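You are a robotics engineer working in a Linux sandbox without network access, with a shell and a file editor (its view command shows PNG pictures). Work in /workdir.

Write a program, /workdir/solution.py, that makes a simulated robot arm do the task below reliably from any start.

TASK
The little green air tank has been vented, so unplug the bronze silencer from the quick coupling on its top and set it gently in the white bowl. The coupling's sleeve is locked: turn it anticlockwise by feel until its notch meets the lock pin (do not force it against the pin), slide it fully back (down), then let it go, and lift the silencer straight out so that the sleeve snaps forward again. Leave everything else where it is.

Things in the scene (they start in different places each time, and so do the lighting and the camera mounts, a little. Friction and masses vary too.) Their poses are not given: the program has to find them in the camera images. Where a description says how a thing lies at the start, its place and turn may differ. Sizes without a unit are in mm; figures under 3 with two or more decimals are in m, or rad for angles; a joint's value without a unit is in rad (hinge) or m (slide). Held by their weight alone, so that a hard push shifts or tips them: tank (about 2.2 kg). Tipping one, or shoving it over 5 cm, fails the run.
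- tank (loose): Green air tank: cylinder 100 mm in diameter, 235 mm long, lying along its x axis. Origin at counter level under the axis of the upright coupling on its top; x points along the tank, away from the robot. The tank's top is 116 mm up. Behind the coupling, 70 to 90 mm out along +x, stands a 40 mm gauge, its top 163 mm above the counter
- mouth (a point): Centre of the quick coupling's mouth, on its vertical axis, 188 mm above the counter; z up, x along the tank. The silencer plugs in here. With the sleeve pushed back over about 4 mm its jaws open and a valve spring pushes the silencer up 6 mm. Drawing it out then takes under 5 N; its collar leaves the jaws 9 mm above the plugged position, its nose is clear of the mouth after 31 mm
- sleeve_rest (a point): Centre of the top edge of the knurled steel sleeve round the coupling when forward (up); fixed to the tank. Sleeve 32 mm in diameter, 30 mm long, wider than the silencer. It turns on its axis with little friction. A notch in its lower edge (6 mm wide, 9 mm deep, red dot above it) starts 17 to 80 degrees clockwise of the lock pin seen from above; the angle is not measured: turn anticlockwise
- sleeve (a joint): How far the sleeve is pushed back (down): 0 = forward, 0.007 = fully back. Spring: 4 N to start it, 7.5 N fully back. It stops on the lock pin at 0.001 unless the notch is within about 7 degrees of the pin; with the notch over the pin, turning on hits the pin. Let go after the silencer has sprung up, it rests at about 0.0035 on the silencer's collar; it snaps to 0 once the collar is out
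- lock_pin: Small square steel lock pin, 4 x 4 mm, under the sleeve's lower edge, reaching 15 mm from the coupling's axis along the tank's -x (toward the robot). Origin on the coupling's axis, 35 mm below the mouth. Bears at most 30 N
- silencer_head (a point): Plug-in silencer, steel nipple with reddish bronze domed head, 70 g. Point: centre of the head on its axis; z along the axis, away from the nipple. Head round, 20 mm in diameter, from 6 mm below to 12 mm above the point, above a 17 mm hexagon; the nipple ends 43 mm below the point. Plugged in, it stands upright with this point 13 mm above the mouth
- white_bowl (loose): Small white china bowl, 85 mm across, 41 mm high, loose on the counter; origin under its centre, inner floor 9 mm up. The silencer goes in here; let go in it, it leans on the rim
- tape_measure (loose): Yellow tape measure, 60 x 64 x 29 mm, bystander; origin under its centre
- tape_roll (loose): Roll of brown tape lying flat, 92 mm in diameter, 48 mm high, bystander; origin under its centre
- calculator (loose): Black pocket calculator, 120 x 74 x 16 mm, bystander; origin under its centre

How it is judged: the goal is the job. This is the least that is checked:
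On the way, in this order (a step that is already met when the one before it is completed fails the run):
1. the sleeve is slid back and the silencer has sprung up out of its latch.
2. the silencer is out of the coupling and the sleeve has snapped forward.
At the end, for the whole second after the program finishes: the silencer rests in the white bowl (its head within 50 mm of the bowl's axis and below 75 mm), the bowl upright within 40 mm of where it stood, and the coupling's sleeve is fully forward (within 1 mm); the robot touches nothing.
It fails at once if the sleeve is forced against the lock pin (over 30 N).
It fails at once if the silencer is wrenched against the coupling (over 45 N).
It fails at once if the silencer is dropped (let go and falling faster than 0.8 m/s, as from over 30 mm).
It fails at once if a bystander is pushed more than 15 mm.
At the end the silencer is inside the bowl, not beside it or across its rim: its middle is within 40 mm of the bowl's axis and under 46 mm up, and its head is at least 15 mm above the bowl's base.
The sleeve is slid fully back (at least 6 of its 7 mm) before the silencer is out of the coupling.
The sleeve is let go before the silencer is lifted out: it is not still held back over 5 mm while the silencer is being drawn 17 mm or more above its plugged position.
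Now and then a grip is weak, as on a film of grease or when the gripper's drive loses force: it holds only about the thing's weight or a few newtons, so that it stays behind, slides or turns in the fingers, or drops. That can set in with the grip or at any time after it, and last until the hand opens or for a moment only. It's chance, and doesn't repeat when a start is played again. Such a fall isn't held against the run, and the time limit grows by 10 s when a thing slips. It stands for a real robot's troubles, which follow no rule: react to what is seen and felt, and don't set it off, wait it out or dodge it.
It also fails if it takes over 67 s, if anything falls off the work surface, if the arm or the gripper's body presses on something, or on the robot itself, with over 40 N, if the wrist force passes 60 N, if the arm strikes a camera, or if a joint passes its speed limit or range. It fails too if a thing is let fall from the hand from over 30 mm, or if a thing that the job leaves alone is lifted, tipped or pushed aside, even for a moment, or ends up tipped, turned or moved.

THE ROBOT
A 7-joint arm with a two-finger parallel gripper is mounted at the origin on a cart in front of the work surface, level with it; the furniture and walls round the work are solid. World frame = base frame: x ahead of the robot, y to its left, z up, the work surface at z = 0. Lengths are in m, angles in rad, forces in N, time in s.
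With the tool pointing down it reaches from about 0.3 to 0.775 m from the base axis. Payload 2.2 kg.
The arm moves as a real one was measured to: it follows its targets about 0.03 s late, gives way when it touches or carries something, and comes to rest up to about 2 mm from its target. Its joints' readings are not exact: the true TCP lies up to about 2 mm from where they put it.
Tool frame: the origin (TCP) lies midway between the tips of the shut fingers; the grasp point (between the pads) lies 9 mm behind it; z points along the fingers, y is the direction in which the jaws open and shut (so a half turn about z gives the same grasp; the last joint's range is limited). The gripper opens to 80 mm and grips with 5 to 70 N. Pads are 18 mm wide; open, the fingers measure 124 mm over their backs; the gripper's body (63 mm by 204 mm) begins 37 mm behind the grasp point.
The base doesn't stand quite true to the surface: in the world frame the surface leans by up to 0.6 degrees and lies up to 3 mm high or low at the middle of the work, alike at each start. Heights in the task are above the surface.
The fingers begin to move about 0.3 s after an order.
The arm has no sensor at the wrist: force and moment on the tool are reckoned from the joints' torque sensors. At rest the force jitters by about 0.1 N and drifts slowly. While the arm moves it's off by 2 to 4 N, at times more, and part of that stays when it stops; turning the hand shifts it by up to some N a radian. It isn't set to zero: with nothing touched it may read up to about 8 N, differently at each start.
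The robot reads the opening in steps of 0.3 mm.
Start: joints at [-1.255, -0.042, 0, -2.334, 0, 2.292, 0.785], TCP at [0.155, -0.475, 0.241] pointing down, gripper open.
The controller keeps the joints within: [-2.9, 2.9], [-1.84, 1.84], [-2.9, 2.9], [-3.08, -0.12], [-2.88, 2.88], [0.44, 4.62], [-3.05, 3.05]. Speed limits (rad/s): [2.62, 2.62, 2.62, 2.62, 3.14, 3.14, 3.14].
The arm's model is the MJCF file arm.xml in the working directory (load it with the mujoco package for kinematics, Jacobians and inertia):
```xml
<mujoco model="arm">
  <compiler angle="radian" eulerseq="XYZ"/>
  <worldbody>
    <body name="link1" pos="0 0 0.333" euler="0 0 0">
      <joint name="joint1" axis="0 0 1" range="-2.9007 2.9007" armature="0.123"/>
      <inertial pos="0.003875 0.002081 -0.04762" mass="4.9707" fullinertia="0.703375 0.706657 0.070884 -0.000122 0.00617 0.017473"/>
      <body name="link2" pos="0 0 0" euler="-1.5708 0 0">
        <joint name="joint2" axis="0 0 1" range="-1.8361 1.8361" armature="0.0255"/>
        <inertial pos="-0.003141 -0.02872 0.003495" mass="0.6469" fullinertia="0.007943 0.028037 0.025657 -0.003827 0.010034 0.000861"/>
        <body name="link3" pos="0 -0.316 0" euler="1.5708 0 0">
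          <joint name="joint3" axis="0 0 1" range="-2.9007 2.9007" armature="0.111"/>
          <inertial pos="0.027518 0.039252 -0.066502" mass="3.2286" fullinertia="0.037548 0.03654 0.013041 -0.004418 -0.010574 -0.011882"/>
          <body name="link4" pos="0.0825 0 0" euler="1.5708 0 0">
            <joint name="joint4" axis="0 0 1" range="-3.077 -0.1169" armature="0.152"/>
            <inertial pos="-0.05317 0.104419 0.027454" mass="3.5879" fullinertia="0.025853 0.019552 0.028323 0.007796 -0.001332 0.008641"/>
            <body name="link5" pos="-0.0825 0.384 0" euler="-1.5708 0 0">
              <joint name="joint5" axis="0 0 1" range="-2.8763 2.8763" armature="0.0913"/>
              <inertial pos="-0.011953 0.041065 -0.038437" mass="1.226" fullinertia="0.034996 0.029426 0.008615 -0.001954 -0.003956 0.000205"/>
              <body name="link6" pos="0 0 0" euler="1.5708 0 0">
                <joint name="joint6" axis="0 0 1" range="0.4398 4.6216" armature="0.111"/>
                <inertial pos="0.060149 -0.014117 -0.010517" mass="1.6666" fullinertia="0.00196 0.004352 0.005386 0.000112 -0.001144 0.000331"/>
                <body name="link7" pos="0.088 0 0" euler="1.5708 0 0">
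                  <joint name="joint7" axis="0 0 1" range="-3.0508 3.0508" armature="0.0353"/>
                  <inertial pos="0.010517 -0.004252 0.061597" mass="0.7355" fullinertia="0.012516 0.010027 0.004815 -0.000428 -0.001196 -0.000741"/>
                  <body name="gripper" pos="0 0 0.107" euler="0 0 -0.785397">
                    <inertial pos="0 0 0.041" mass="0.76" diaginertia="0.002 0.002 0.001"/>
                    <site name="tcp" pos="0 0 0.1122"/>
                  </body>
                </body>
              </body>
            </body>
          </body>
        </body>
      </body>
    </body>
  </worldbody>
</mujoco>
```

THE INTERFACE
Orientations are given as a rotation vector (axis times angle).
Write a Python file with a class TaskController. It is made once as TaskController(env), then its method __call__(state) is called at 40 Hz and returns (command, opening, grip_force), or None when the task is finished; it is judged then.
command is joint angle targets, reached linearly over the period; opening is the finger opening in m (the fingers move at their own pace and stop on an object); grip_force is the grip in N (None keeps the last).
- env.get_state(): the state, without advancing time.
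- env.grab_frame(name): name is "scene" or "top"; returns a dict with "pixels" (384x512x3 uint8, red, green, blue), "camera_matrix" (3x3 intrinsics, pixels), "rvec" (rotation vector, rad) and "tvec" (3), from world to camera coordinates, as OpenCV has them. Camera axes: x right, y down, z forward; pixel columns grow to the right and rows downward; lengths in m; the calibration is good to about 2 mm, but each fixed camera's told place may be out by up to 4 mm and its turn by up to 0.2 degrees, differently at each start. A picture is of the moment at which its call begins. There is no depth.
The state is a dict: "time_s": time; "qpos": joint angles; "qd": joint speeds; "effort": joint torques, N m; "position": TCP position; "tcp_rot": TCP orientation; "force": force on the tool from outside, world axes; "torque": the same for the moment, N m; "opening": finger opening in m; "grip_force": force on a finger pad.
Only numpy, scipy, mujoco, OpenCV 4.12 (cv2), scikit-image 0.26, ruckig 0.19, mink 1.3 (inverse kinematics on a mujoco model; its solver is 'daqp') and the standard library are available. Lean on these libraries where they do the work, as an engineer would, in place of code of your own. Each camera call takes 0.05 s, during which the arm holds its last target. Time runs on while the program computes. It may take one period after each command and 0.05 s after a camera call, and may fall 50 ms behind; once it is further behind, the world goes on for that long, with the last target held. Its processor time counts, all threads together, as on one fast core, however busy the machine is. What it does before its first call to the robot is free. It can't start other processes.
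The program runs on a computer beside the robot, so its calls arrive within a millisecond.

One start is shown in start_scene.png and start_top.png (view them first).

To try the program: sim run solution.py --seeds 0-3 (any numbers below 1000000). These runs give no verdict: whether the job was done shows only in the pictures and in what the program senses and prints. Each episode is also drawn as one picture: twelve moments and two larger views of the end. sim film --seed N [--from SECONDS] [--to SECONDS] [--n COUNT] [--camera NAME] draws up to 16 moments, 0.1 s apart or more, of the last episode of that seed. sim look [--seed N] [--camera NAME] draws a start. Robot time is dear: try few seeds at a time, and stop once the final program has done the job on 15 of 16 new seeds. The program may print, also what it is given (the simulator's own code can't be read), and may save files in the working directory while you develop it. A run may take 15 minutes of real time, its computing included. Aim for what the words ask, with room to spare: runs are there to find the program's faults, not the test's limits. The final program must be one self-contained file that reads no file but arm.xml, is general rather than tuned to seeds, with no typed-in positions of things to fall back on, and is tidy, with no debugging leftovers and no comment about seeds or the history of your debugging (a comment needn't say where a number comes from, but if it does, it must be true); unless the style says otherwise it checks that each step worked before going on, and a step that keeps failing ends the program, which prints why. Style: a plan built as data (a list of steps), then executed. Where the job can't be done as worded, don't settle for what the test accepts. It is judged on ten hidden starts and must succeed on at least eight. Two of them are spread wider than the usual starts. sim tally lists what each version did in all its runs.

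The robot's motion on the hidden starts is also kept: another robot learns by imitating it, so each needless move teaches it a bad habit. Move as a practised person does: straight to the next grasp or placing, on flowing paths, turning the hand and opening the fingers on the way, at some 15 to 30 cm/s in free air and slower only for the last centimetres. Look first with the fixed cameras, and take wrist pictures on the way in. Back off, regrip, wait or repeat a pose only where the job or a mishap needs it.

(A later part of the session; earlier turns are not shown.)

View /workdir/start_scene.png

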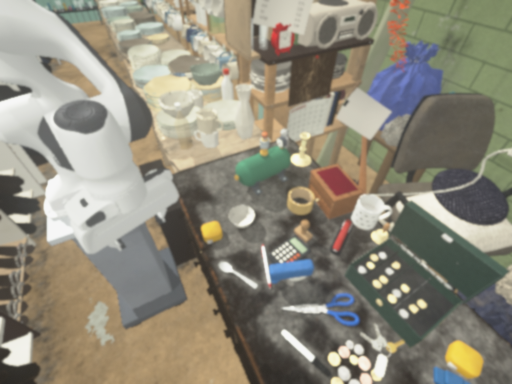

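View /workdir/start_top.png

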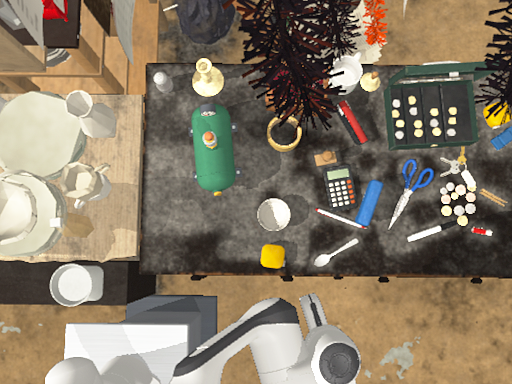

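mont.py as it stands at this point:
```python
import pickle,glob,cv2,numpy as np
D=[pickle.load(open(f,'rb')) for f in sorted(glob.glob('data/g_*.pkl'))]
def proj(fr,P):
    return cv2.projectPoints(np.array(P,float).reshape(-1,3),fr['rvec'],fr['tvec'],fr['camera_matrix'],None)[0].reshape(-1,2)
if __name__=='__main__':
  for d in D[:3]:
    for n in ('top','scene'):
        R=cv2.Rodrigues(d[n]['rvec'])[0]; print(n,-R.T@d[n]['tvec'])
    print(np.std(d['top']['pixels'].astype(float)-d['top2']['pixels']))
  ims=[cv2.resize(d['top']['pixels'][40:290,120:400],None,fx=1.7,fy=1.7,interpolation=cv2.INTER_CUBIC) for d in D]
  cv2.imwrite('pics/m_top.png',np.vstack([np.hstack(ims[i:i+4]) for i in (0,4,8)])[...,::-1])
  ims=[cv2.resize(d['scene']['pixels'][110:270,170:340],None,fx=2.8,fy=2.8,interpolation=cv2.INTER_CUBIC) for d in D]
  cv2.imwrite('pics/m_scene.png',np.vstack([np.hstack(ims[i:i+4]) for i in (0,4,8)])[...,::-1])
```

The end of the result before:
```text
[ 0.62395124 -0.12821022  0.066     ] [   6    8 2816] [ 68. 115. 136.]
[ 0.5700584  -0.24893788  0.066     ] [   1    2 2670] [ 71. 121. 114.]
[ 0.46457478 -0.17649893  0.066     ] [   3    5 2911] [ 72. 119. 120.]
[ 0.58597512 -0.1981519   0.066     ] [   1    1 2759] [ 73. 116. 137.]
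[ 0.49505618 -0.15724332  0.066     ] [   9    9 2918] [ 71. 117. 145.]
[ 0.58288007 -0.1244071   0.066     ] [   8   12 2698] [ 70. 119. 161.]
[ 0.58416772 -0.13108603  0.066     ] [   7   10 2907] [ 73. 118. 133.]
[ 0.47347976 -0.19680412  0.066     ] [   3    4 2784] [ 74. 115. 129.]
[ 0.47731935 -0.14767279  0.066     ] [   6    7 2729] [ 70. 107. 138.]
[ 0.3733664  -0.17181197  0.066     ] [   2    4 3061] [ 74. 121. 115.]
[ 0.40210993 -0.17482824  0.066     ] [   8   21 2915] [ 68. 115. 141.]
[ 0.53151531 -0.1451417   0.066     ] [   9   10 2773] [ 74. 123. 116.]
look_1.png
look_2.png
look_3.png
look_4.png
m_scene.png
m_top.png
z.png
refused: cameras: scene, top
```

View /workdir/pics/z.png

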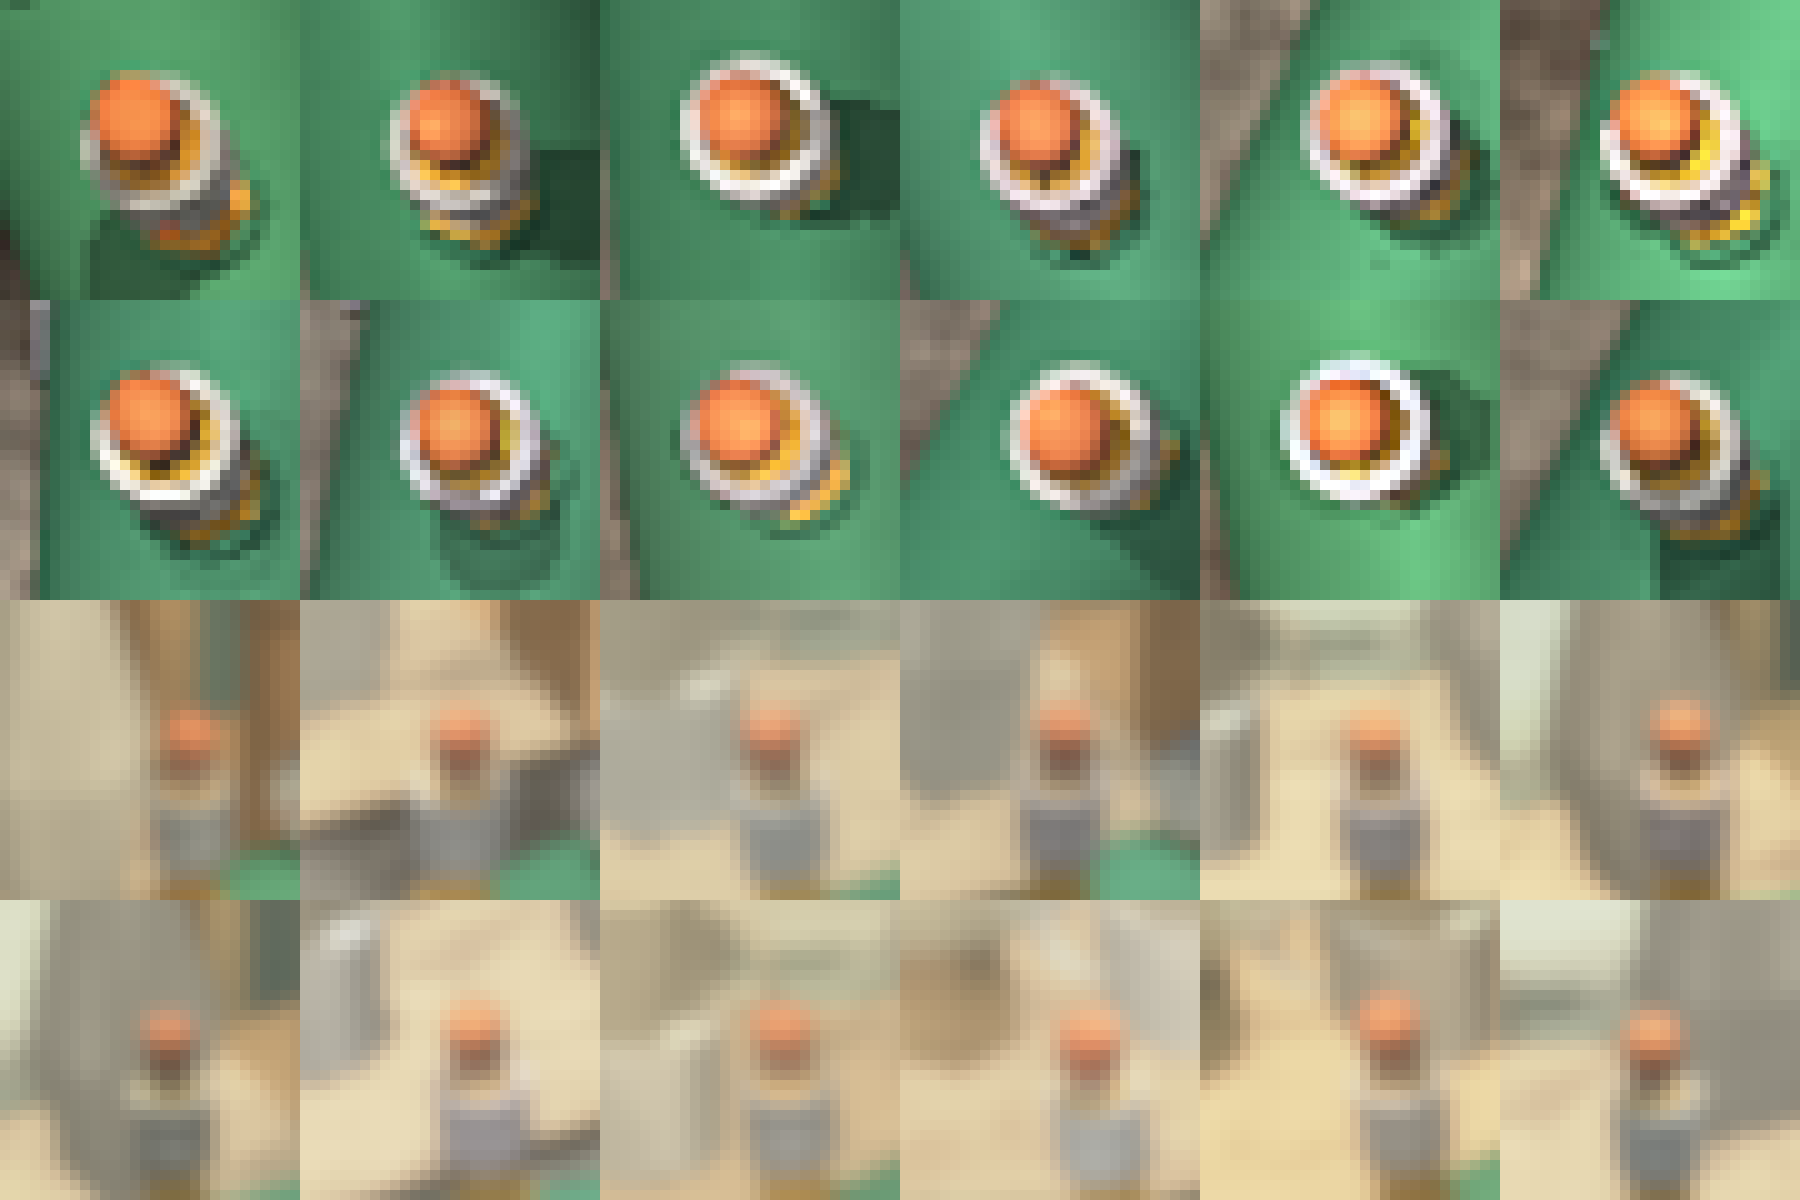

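```bash
cd /workdir; cat > vis.py <<'E'
import cv2
import numpy as np
from scipy.optimize import least_squares

cv2.setNumThreads(1)
TANK_AXIS_Z=0.066
HEAD_Z=0.201
BOWL_R=0.0425
BOWL_H=0.041
REACH=(0.27,0.80)

class View:
    """One calibrated picture."""

    def __init__(self, frame):
        self.rgb = np.asarray(frame["pixels"])
        self.K = np.asarray(frame["camera_matrix"], float)
        self.R = cv2.Rodrigues(np.asarray(frame["rvec"], float))[0]
        self.t = np.asarray(frame["tvec"], float).ravel()
        self.eye = -self.R.T @ self.t

    def project(self, points):
        p = (np.asarray(points) @ self.R.T + self.t) @ self.K.T
        return p[..., :2] / p[..., 2:]

    def on_plane(self, uv, z):
        uv = np.asarray(uv, float)
        rays = np.concatenate([uv, np.ones_like(uv[..., :1])], -1) @ np.linalg.inv(self.K).T @ self.R
        return self.eye + rays * (z - self.eye[2]) / rays[..., 2:]

    def pixel_size(self, point):
        return (self.R @ point + self.t)[2] / self.K[0, 0]

    def sample(self, image, points):
        uv = self.project(points).astype(np.float32)
        return cv2.remap(image, uv[..., 0], uv[..., 1], cv2.INTER_LINEAR)

    def bronze(self):
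        r, g, b = np.moveaxis(self.rgb.astype(np.float32), -1, 0)
        return (r - g - 0.7 * np.abs(g - b)) / (r + 40)

    def white(self):
        return self.rgb.min(-1).astype(np.float32) / 255

def in_reach(p):
    r=np.hypot(p[...,0],p[...,1])
    return (r>REACH[0])&(r<REACH[1])&(p[...,0]>0.2)

def find_tank(top):
    mask = cv2.inRange(cv2.cvtColor(top.rgb, cv2.COLOR_RGB2HSV), (55, 70, 40), (90, 255, 255))
    mask = cv2.morphologyEx(mask, cv2.MORPH_OPEN, np.ones((3, 3), np.uint8))
    best=None
    for c in cv2.findContours(mask, cv2.RETR_EXTERNAL, cv2.CHAIN_APPROX_SIMPLE)[0]:
        if len(c)<8: continue
        outline = top.on_plane(c[:, 0], TANK_AXIS_Z)[:, :2].astype(np.float32)
        centre, size, ang = cv2.minAreaRect(outline)
        misfit = abs(max(size) - 0.235) + abs(min(size) - 0.1)
        if in_reach(np.array(centre)) and misfit<0.06 and (best is None or misfit<best[0]):
            best=(misfit,np.array(centre),np.radians(ang)+(0 if size[0]>size[1] else np.pi/2))
    return best

def head_pixel(view, guess, radius):
    score = view.bronze()
    px=view.pixel_size(guess)
    v,u=np.indices(score.shape)
    u0,v0=view.project(guess)
    near=np.hypot(u-u0,v-v0)<radius/px
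    smooth=cv2.GaussianBlur(score,(0,0),0.005/px)*near
    v0,u0=np.unravel_index(smooth.argmax(),smooth.shape)
    peak=smooth[v0,u0]
    w=np.clip(score/peak-0.3,0,0.4)*(np.hypot(u-u0,v-v0)<0.015/px)
    return np.array([(w*u).sum(),(w*v).sum()])/w.sum(),peak

def find_bowl(top,scene):
    step=0.003
    x,y=np.meshgrid(np.arange(0.15,0.87,step),np.arange(-0.8,0.8,step),indexing='ij')
    grid=np.stack([x,y,np.full_like(x,0.033)],-1)
    r=np.hypot(*np.mgrid[-20:21,-20:21])*step
    inner=(r<BOWL_R-0.006).astype(np.float32); ring=((r>BOWL_R+0.004)&(r<BOWL_R+0.016)).astype(np.float32)
    k=inner/inner.sum()-ring/ring.sum()
    s=[cv2.filter2D(v.sample(v.white(),grid),-1,k) for v in (top,scene)]
    tot=(s[0]+0.5*s[1])*in_reach(grid)
    i=np.unravel_index(tot.argmax(),tot.shape)
    c=grid[i]
    rest=tot*(np.linalg.norm(grid-c,axis=-1)>0.06)
    j=np.unravel_index(rest.argmax(),tot.shape)
    # rim
    a=np.linspace(0,2*np.pi,48,endpoint=False); rad=np.arange(0.03,0.056,0.0005)
    dirs=np.stack([np.cos(a),np.sin(a),0*a],-1); c0=np.array([c[0],c[1],BOWL_H])
    prof=top.sample(top.white(),c0+dirs[:,None]*rad[None,:,None])
    e=rad[2:-2][(prof[:,:-4]-prof[:,4:]).argmax(1)]
    pts=(c0+dirs*e[:,None])[:,:2]
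    f=least_squares(lambda p:np.linalg.norm(pts-p[:2],axis=1)-p[2],[c[0],c[1],BOWL_R],loss='soft_l1',f_scale=0.001)
    return c,f.x,s[0][i],s[1][i],tot[i],grid[j],tot[j]
E
cat > tv.py <<'E'
from mont import D
from vis import *
np.set_printoptions(precision=4,suppress=True,linewidth=200)
for d in D:
    top,sc=View(d['top']),View(d['scene'])
    m,c,yaw=find_tank(top)
    uv,pk=head_pixel(top,np.r_[c,.204],0.035); h=top.on_plane(uv,.204)
    uv2,pk2=head_pixel(sc,h,0.022)
    print('%.3f'%m,(h[:2]-c)*1e3,'%.2f %.2f'%(pk,pk2),(uv2-sc.project(h))*sc.pixel_size(h)*1e3, *[np.round(x,4) for x in find_bowl(top,sc)])
E
python tv.py
```

```text
0.008 [0.6523 0.1148] 0.18 0.15 [ 6.0899 -0.1452] [ 0.534 -0.368  0.033] [ 0.5307 -0.3668  0.0431] 0.4753 0.4377 0.6942 [0.255 0.097 0.033] 0.3426
0.011 [2.2623 0.8204] 0.18 0.14 [-6.042   0.9466] [ 0.393 -0.356  0.033] [ 0.3933 -0.3554  0.041 ] 0.5022 0.427 0.7157 [0.252 0.127 0.033] 0.4896
0.010 [2.0584 0.6601] 0.17 0.12 [-4.2    -1.9186] [ 0.387 -0.389  0.033] [ 0.3893 -0.3886  0.0428] 0.5044 0.4373 0.7231 [0.258 0.127 0.033] 0.3843
0.008 [0.9584 1.7703] 0.18 0.14 [-1.7573 -0.5266] [ 0.429 -0.404  0.033] [ 0.4278 -0.4035  0.0426] 0.5127 0.4446 0.735 [0.255 0.121 0.033] 0.3752
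0.007 [ 1.3686 -0.9303] 0.10 0.10 [-0.8666  1.0403] [ 0.639 -0.311  0.033] [ 0.6352 -0.3118  0.0426] 0.541 0.4625 0.7722 [0.252 0.124 0.033] 0.3693
0.006 [ 0.2512 -0.6345] 0.10 0.12 [ 0.7273 -2.2782] [ 0.39  -0.464  0.033] [ 0.3876 -0.4644  0.0424] 0.5605 0.4854 0.8032 [0.249 0.124 0.033] 0.3827
0.008 [0.1547 0.1909] 0.16 0.12 [-2.0727 -0.4162] [ 0.417 -0.44   0.033] [ 0.4152 -0.4388  0.0427] 0.5355 0.4682 0.7696 [0.255 0.124 0.033] 0.3845
0.006 [0.8841 0.8173] 0.14 0.11 [-0.5018 -0.7344] [ 0.507 -0.422  0.033] [ 0.5043 -0.4239  0.0424] 0.51 0.4703 0.7452 [0.255 0.091 0.033] 0.3436
0.010 [2.0348 0.3536] 0.15 0.13 [-0.7324 -2.3908] [ 0.369 -0.332  0.033] [ 0.3687 -0.3343  0.0428] 0.4695 0.4183 0.6787 [0.252 0.097 0.033] 0.3371
0.008 [ 2.7352 -0.4207] 0.18 0.14 [1.5516 0.8944] [ 0.444 -0.362  0.033] [ 0.4456 -0.3585  0.043 ] 0.4626 0.3951 0.6602 [0.243 0.121 0.033] 0.4203
0.006 [ 1.2557 -0.0587] 0.12 0.13 [ 1.9138 -2.1631] [ 0.438 -0.419  0.033] [ 0.4359 -0.4169  0.0415] 0.5282 0.4439 0.7502 [0.249 0.127 0.033] 0.4138
0.006 [0.6217 0.2784] 0.14 0.12 [-7.3037 -1.8979] [ 0.573 -0.35   0.033] [ 0.57   -0.3496  0.0386] 0.4639 0.438 0.6829 [0.252 0.124 0.033] 0.3682
```

```bash
cd /workdir; mkdir -p logs; cat > base.txt <<'E'

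import mujoco, pickle, time
from scipy.spatial.transform import Rotation
DT=0.025
def down(yaw):
    return (Rotation.from_euler('z',yaw)*Rotation.from_euler('x',np.pi)).as_matrix()
class Kin:
    def __init__(s):
        s.m=mujoco.MjModel.from_xml_path('arm.xml'); s.d=mujoco.MjData(s.m)
    def fk(s,q):
        s.d.qpos[:]=q; mujoco.mj_kinematics(s.m,s.d); mujoco.mj_comPos(s.m,s.d)
        return s.d.site_xpos[0].copy(), s.d.site_xmat[0].reshape(3,3).copy()
    def ik(s,q,p,R):
        q=q.copy(); J=np.zeros((6,7))
        for _ in range(3):
            p0,R0=s.fk(q); mujoco.mj_jacSite(s.m,s.d,J[:3],J[3:],0)
            e=np.r_[p-p0,Rotation.from_matrix(R@R0.T).as_rotvec()]
            idx=[0,1,3,4,5,6]
            q[idx]+=np.linalg.solve(J[:,idx],e)
        return q
class Base:
    def __init__(s,env):
        s.env=env; s.k=Kin(); s.g=s.run(); s.q=None; s.log=[]; s.tag=''; s.open=0.08; s.grip=10; s.frames=[]
    def __call__(s,st):
        s.st=st
        if s.q is None:
            s.q=np.array(st['qpos']); s.p,R=s.k.fk(s.q); s.yaw=np.arctan2(R[1,0],R[0,0])
        try: next(s.g)
        except StopIteration:
            pickle.dump((s.log,s.frames),open(f'/workdir/logs/e_{time.time():.2f}.pkl','wb')); return None
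        s.q=s.k.ik(s.q,s.p,down(s.yaw))
        s.log.append(dict(st,tag=s.tag,p=s.p.copy(),yaw=s.yaw,cq=s.q.copy(),copen=s.open))
        return s.q,s.open,s.grip
    def move(s,p,yaw,T):
        p0,y0=s.p.copy(),s.yaw; n=int(T/DT)
        for i in range(1,n+1):
            u=i/n; u=u**3*(10-15*u+6*u*u); s.p=p0+(p-p0)*u; s.yaw=y0+(yaw-y0)*u; yield
    def wait(s,T):
        for i in range(int(T/DT)): yield
    def snap(s):
        s.frames.append((s.tag,s.st,{n:s.env.grab_frame(n) for n in ('top','scene')}))
    def locate(s):
        s.snap(); f=s.frames[-1][2]
        top,sc=View(f['top']),View(f['scene'])
        m,c,yaw=find_tank(top)
        uv,pk=head_pixel(top,np.r_[c,.204],0.035); h=top.on_plane(uv,.204)
        uv2,pk2=head_pixel(sc,h,0.022)
        def res(p):
            P=np.r_[p,.204]
            return np.r_[(top.project(P)-uv)*top.pixel_size(P),(sc.project(P)-uv2)*sc.pixel_size(P)]
        hf=least_squares(res,h[:2]).x
        print('top',h,'scene',sc.on_plane(uv2,.204),'fused',hf)
        return hf
E
cat > e1.txt <<'E'
class TaskController(Base):
    def run(s):
        h=s.locate()
        s.tag='go'; s.open=0.06
        yield from s.move(np.r_[h,0.245],-0.6,2.2)
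        yield from s.move(np.r_[h,0.182],-0.6,0.8)
        yield from s.wait(0.6); s.snap()
        s.tag='palm'; f0=s.st['force'].copy()
        while s.st['force'][2]-f0[2]<7 and s.p[2]>0.158:
            s.p[2]-=0.01*DT; yield
        yield from s.wait(0.4)
        zt=s.st['position'][2]; print('palm',zt,s.p[2])
        s.tag='up'
        yield from s.move(np.r_[h,zt+0.0135],s.yaw,0.6)
        yield from s.wait(0.5)
        s.tag='close'
        while s.open>0.026:
            s.open-=0.02*DT; yield
        yield from s.wait(0.8); s.snap()
        s.tag='turn'; t0=s.st['torque'][2]; y0=s.yaw
        while s.yaw-y0<np.radians(100) and abs(s.st['torque'][2]-t0)<0.3:
            s.yaw+=0.5*DT; yield
        yield from s.wait(0.5)
        s.tag='push'; s.grip=30; yield from s.wait(0.5); f0=s.st['force'].copy(); z0=s.p[2]
        while s.st['force'][2]-f0[2]<16 and s.p[2]>z0-0.02:
            s.p[2]-=0.007*DT; yield
        yield from s.wait(0.5); s.snap()
        s.tag='back'
        yield from s.move(np.r_[h,z0-0.003],s.yaw,0.8)
        s.open=0.06; yield from s.wait(1); s.snap()
        yield from s.move(np.r_[h,0.26],s.yaw,0.8)
E
cat vis.py base.txt e1.txt > e1.py; sim run e1.py --seeds 0
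cat > pl.py <<'E'
import pickle,sys,glob,numpy as np,cv2
from scipy.spatial.transform import Rotation as Ro
def load(f): return pickle.load(open(f,'rb'))
def plot(log,out,t0=0,t1=1e9):
    import matplotlib; matplotlib.use('Agg'); import matplotlib.pyplot as P
    log=[l for l in log if t0<=l['time_s']<=t1]
    g=lambda k:np.array([l[k] for l in log]); t=g('time_s')
    fig,a=P.subplots(7,1,figsize=(18,16),sharex=True)
    a[0].plot(t,g('force')); a[1].plot(t,g('torque'))
    a[2].plot(t,g('position')[:,2]*1e3,t,g('p')[:,2]*1e3)
    m=np.median(g('p')[:,:2],0)
    a[3].plot(t,(g('position')[:,:2]-m)*1e3); a[3].set_prop_cycle(None); a[3].plot(t,(g('p')[:,:2]-m)*1e3,'--')
    R=Ro.from_rotvec(g('tcp_rot')).as_matrix(); y=np.arctan2(R[:,1,0],R[:,0,0])
    a[4].plot(t,np.degrees(y),t,np.degrees(g('yaw')))
    a[5].plot(t,g('opening')*1e3,t,g('copen')*1e3,t,g('grip_force'))
    a[6].plot(t,g('effort')[:,6])
    for x,n in zip(a,'force torque z xy yaw open eff7'.split()):
        x.grid(); x.set_ylabel(n)
        for i in range(1,len(log)):
            if log[i]['tag']!=log[i-1]['tag']:
                x.axvline(t[i],c='k',lw=.5)
                if x is a[0]: x.text(t[i],x.get_ylim()[1],log[i]['tag'][:14],rotation=30)
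    P.tight_layout(); P.savefig(out,dpi=90)
if __name__=='__main__':
    f=sys.argv[1] if sys.argv[1]!='-' else sorted(glob.glob('logs/*.pkl'))[-1]
    plot(load(f)[0],'pics/plot.png',*map(float,sys.argv[2:]))
E
python pl.py - 2.8
```

```text
seed 0: ran (20.45 s)
  peaks (forces smoothed over 0.04 s; joint_speed as a share of its limit): {'wrist_N': 19.71, 'joint_speed': 0.32}
  printed:
    top [ 0.47327636 -0.17397149  0.204     ] scene [ 0.47088255 -0.16876092  0.204     ] fused [ 0.47171646 -0.17234545]
    palm 0.16382122145888256 0.16024999999999998
seed 0 drawn, picture: /workdir/pics/film_13_0.png
1 run
Traceback (most recent call last):
  File "/workdir/pl.py", line 26, in <module>
    plot(load(f)[0],'pics/plot.png',*map(float,sys.argv[2:]))
    ~~~~^^^^^^^^^^^^^^^^^^^^^^^^^^^^^^^^^^^^^^^^^^^^^^^^^^^^^
  File "/workdir/pl.py", line 5, in plot
    import matplotlib; matplotlib.use('Agg'); import matplotlib.pyplot as P
    ^^^^^^^^^^^^^^^^^
ModuleNotFoundError: No module named 'matplotlib'
```

```bash
cd /workdir; cat > pl.py <<'E'
import pickle,sys,glob,numpy as np,cv2
from scipy.spatial.transform import Rotation as Ro
def load(f): return pickle.load(open(f,'rb'))
COL=[(0,0,220),(0,150,0),(220,0,0),(150,150,255),(120,220,120),(255,180,120)]
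def panel(t,Y,name,tags,W=1700,H=200):
    Y=np.array(Y).reshape(len(t),-1); im=np.full((H,W,3),255,np.uint8)
    lo,hi=Y.min(),Y.max(); pad=(hi-lo)*.05+1e-6; lo-=pad; hi+=pad
    X=lambda x:(60+(x-t[0])/(t[-1]-t[0])*(W-70)); Z=lambda y:H-(y-lo)/(hi-lo)*H
    st=10**np.floor(np.log10((hi-lo)/4)); st*=[k for k in (1,2,5,10) if (hi-lo)/(st*k)<=9][0]
    for y in np.arange(np.ceil(lo/st)*st,hi,st):
        cv2.line(im,(60,int(Z(y))),(W,int(Z(y))),(225,)*3); cv2.putText(im,'%g'%round(y,4),(2,int(Z(y))+4),0,.4,(0,0,0))
    for x in np.arange(np.ceil(t[0]),t[-1]):
        cv2.line(im,(int(X(x)),0),(int(X(x)),H),(235,)*3); cv2.putText(im,'%d'%x,(int(X(x)),H-4),0,.35,(90,)*3)
    for i in range(1,len(t)):
        if tags[i]!=tags[i-1]:
            cv2.line(im,(int(X(t[i])),0),(int(X(t[i])),H),(120,)*3)
            if name=='force': cv2.putText(im,tags[i][:16],(int(X(t[i]))+2,26),0,.45,(0,0,0))
    for k in range(Y.shape[1]): cv2.polylines(im,[(np.c_[X(t),Z(Y[:,k])]*16).astype(np.int32)],False,COL[k],1,cv2.LINE_AA,4)
    cv2.putText(im,name,(64,12),0,.5,(0,0,0)); im[-1]=0
    return im
def plot(log,out,t0=0,t1=1e9):
    log=[l for l in log if t0<=l['time_s']<=t1]
    g=lambda k:np.array([l[k] for l in log]); t=g('time_s'); tags=g('tag')
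    m=np.median(g('p')[:,:2],0)
    R=Ro.from_rotvec(g('tcp_rot')).as_matrix(); y=np.arctan2(R[:,1,0],R[:,0,0])
    P=[(g('force'),'force'),(g('torque'),'torque'),(np.c_[g('position')[:,2],g('p')[:,2]]*1e3,'z,cmd'),
       (np.c_[g('position')[:,:2]-m,0*t,g('p')[:,:2]-m]*1e3,'xy,cmd'),(np.degrees(np.c_[y,g('yaw')]),'yaw'),
       (np.c_[g('opening')*1e3,g('copen')*1e3,g('grip_force')],'open,cmd,grip'),(np.c_[g('effort')[:,6],(g('cq')-g('qpos'))[:,6]*10],'eff7, 10*err7')]
    cv2.imwrite(out,np.vstack([panel(t,Y,n,tags) for Y,n in P]))
if __name__=='__main__':
    f=sys.argv[1] if sys.argv[1]!='-' else sorted(glob.glob('logs/*.pkl'))[-1]
    plot(load(f)[0],'pics/plot.png',*map(float,sys.argv[2:]))
E
python pl.py - 2.8
```

View /workdir/pics/plot.png

View /workdir/pics/film_13_0.png

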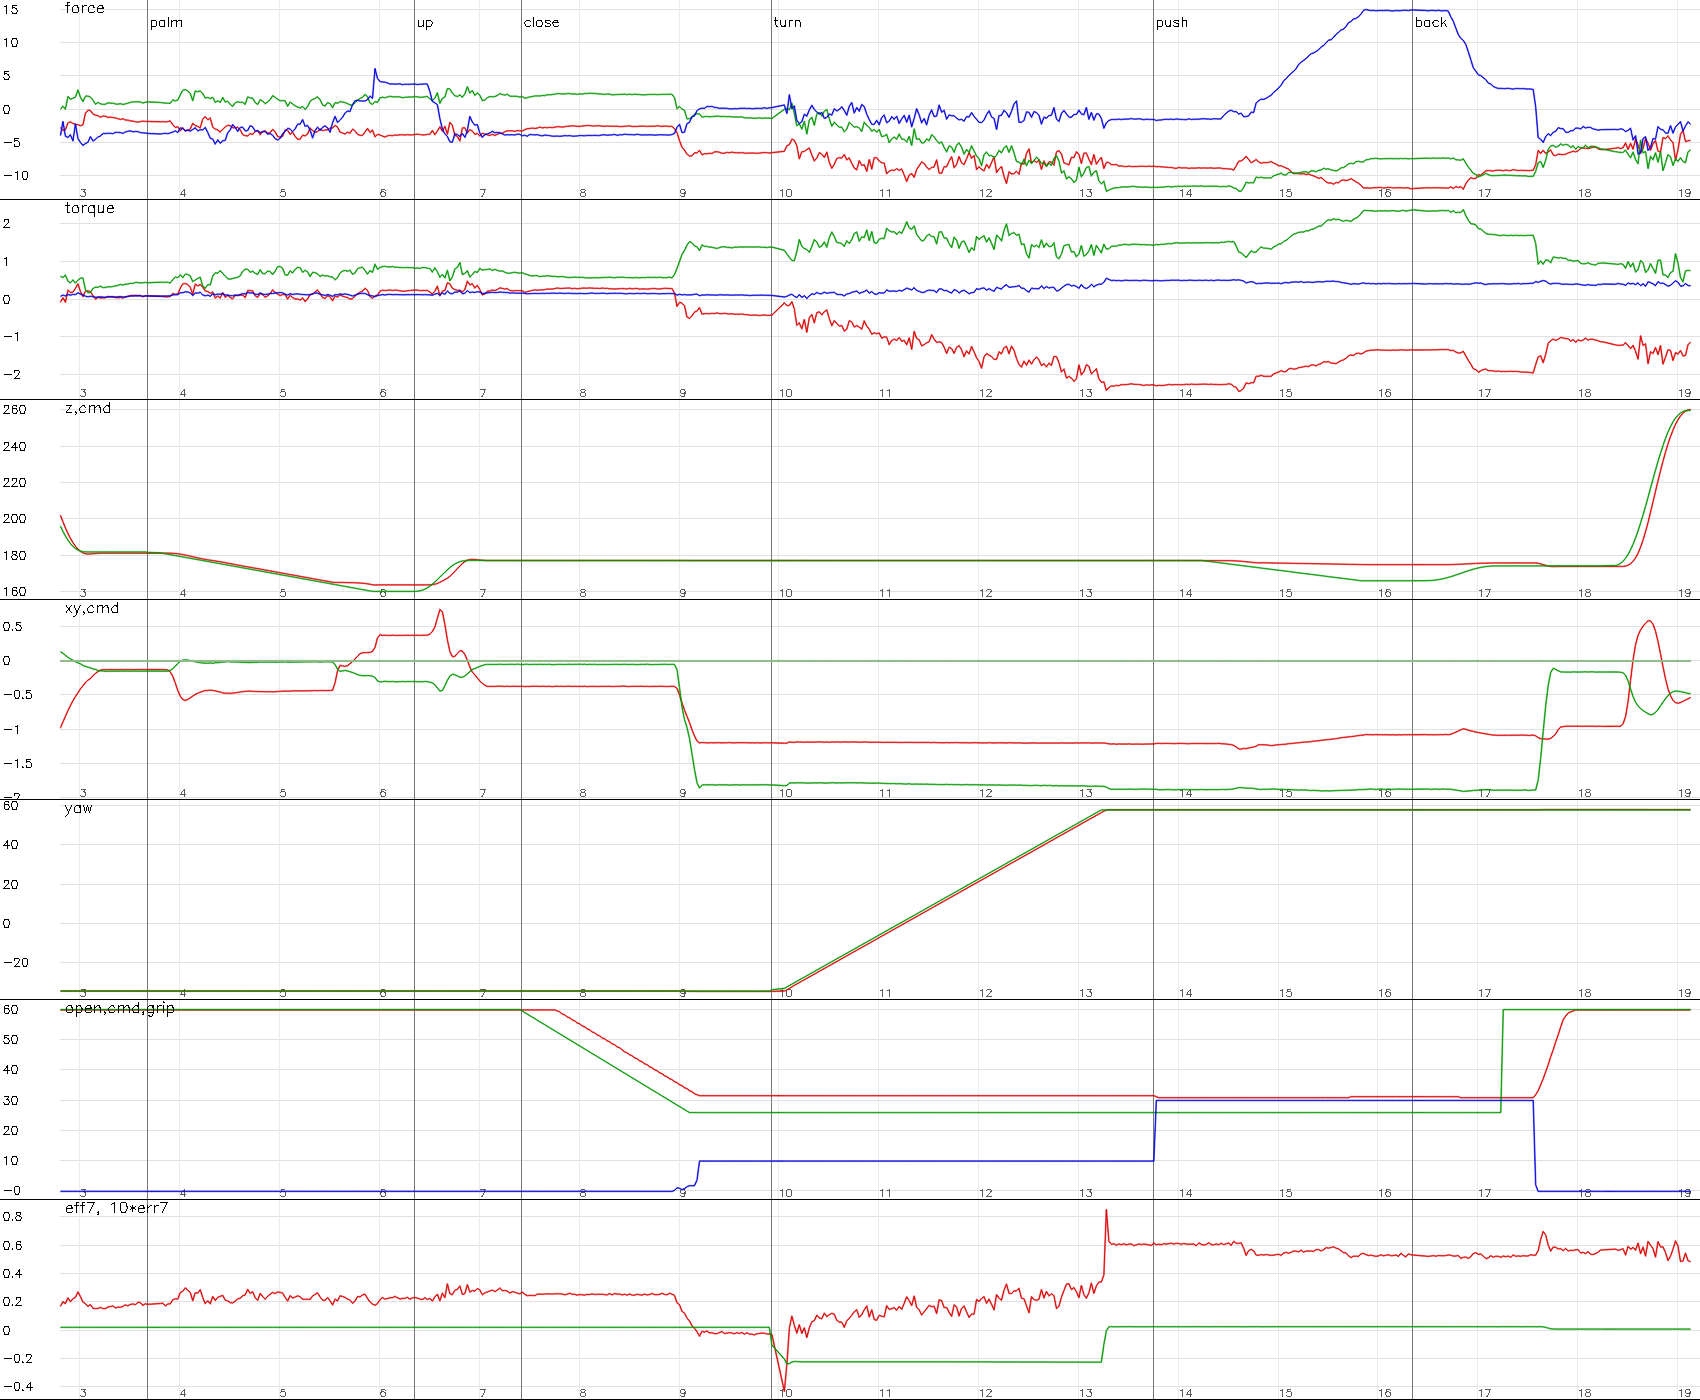

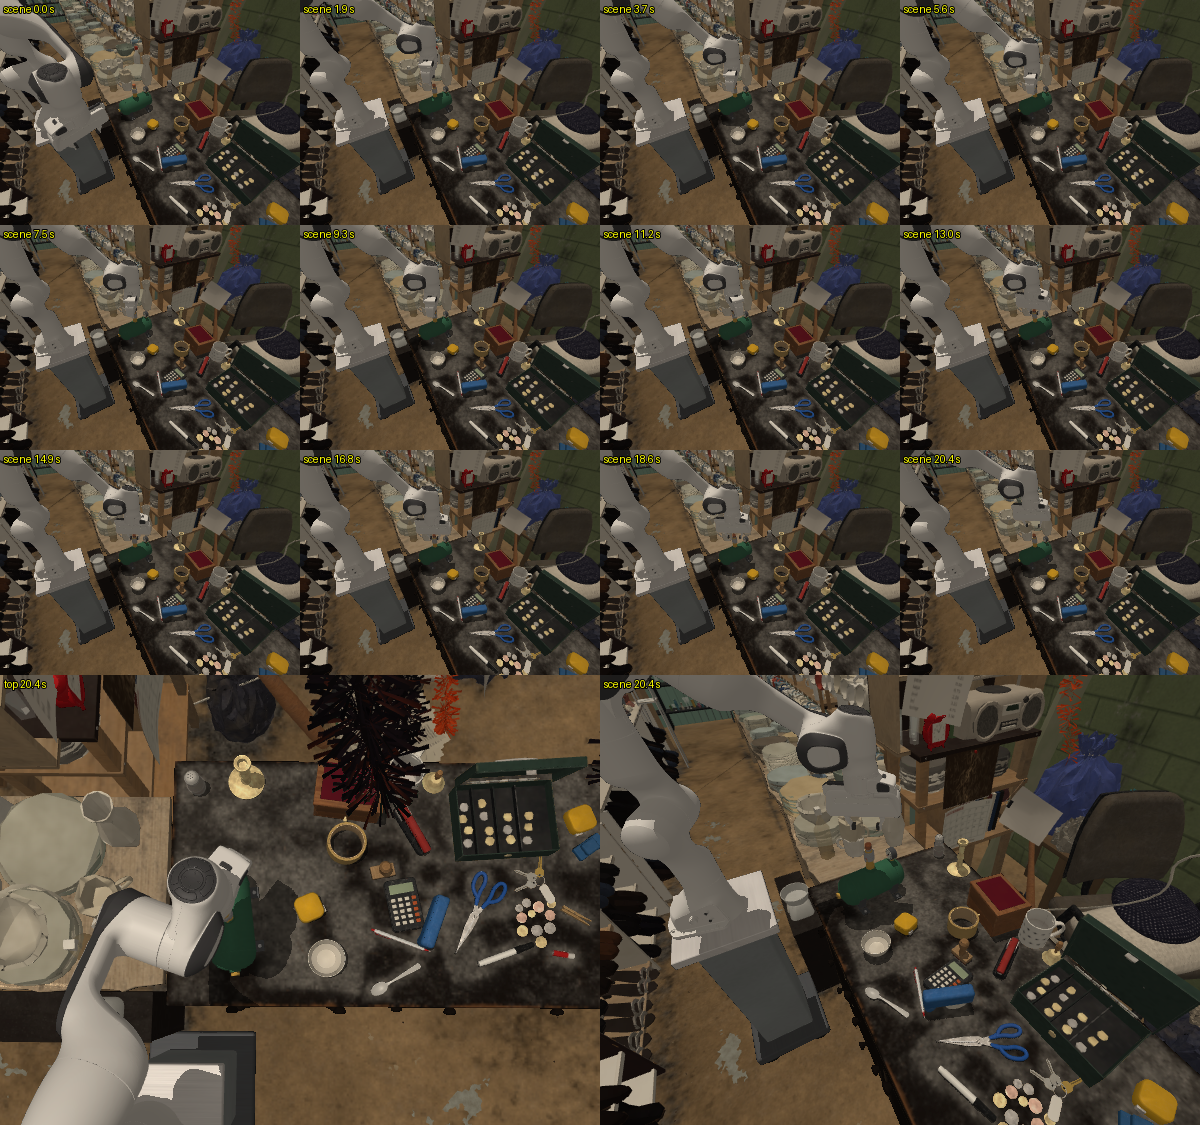

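```bash
cd /workdir; cat > an.py <<'E'
from pl import *
import mujoco
np.set_printoptions(precision=3,suppress=True,linewidth=200)
log,fr=load(sorted(glob.glob('logs/*.pkl'))[-1])
m=mujoco.MjModel.from_xml_path('arm.xml'); d=mujoco.MjData(m)
g=lambda k:np.array([l[k] for l in log]); t=g('time_s'); q=g('qpos'); cq=g('cq')
ext=[]
for l in log:
    d.qpos[:]=l['qpos']; mujoco.mj_forward(m,d); ext.append(l['effort']-d.qfrc_bias)
ext=np.array(ext); e=np.r_[cq[:1],cq[:-1]]-q
for T in (3.6,4.5,5.3,6.2,7.3,8.8,9.7,11,12,13,13.6,14.4,14.8,15.2,15.5,16.2,17.4,18.3):
    i=np.searchsorted(t,T); print(T,log[i]['tag'],e[i]*1e3,ext[i-2:i+2].mean(0),(g('position')[i]-g('p')[i])*1e3)
print(np.unique(np.round(np.diff(t),3),return_counts=True))
s=t>2.8
cv2.imwrite('pics/plot.png',np.vstack([panel(t[s],np.c_[e[s,j]*1e3,ext[s,j]-ext[s,j][20]],'j%d'%(j+1),g('tag')[s]) for j in range(7)]))
cv2.imwrite('pics/z.png',np.hstack([cv2.resize(f[2]['scene']['pixels'][100:200,190:270],None,fx=4.5,fy=4.5,interpolation=cv2.INTER_CUBIC) for f in fr])[...,::-1])
E
python an.py
```

View /workdir/pics/plot.png

View /workdir/pics/z.png

```text
3.6 go [ 4.851 -1.385 -4.406  0.081 -0.018 -0.82   2.235] [ 0.175 -2.91  -0.743  2.761  0.196  0.972  0.189] [-0.126 -0.149 -0.655]
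4.5 palm [ 4.849  2.177 -4.405 -0.173 -0.025  3.934  2.236] [ 0.399 -1.883 -0.508  2.618  0.258  1.272  0.204] [-0.471 -0.014  1.066]
5.3 palm [ 4.85   2.074 -4.408 -0.23  -0.03   3.906  2.241] [ 0.547 -1.925 -0.355  2.889  0.3    1.449  0.226] [-0.435 -0.014  1.038]
6.2 palm [ 4.842  7.053 -4.404 -1.695 -0.028  7.114  2.239] [ 0.099  1.119 -0.815  0.633  0.217  0.902  0.23 ] [ 0.373 -0.301  3.571]
7.3 up [ 4.841  1.209 -4.406  2.256 -0.023 -2.408  2.239] [-0.14  -2.606 -1.056  3.76   0.228  1.275  0.275] [-0.371 -0.049 -0.072]
8.8 close [ 4.842  1.204 -4.406  2.254 -0.023 -2.416  2.237] [-0.321 -2.469 -1.25   3.428  0.166  1.099  0.256] [-0.369 -0.05  -0.072]
9.7 close [ 4.753  1.245 -0.564  2.255  0.04  -1.624  2.24 ] [ 1.9   -1.926  1.426  3.128  0.092  1.123 -0.023] [-1.193 -1.802 -0.123]
11 turn [ 4.282  1.254 -0.555  2.257  2.957 -1.624 -9.599] [ 2.629 -2.995  2.237  4.184  0.496  1.428  0.089] [-1.182 -1.778 -0.119]
12 turn [ 4.285  1.251 -0.525  2.255  3.11  -1.623 -9.674] [ 4.512 -2.692  4.17   3.938  0.979  1.319  0.191] [-1.192 -1.804 -0.12 ]
13 turn [ 4.288  1.253 -0.526  2.25   3.339 -1.626 -9.804] [ 5.658 -1.709  5.353  2.553  1.261  0.733  0.281] [-1.195 -1.821 -0.116]
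13.6 turn [ 4.286  1.252 -0.438  2.245  3.398 -1.624  2.662] [ 6.426 -2.272  6.167  3.288  1.956  1.004  0.605] [-1.21  -1.866 -0.115]
14.4 push [ 4.288  3.381 -0.437  1.676  3.395  1.046  2.665] [ 6.384 -1.365  6.124  2.877  1.947  1.088  0.609] [-1.199 -1.872  1.119]
14.8 push [ 4.287  6.324 -0.426  0.266  3.397  6.288  2.665] [ 5.788 -0.212  5.523  1.981  1.756  1.083  0.541] [-1.221 -1.868  2.692]
15.2 push [ 4.284 11.342 -0.42  -1.088  3.399 12.73   2.666] [5.964 2.431 5.705 0.545 1.802 1.182 0.561] [-1.191 -1.881  5.176]
15.5 push [ 4.285 14.987 -0.427 -2.06   3.389 17.326  2.668] [ 6.134  4.049  5.884 -0.371  1.856  1.205  0.58 ] [-1.143 -1.893  6.982]
16.2 push [ 4.185 19.225 -0.43  -3.078  3.392 22.507  2.666] [ 5.596  6.135  5.339 -1.674  1.697  1.126  0.532] [-1.075 -1.863  8.875]
17.4 back [ 4.19   4.349 -0.397  0.749  3.395  3.204  2.666] [ 5.733 -0.365  5.474  1.626  1.723  0.736  0.527] [-1.081 -1.882  1.606]
18.3 back [ 1.044  0.361 -0.552  0.864  3.367  2.241  1.018] [ 3.563 -2.602  3.548  3.455  1.616  1.476  0.57 ] [-0.95  -0.161 -0.52 ]
(array([0.025, 0.125]), array([740,   5]))
```

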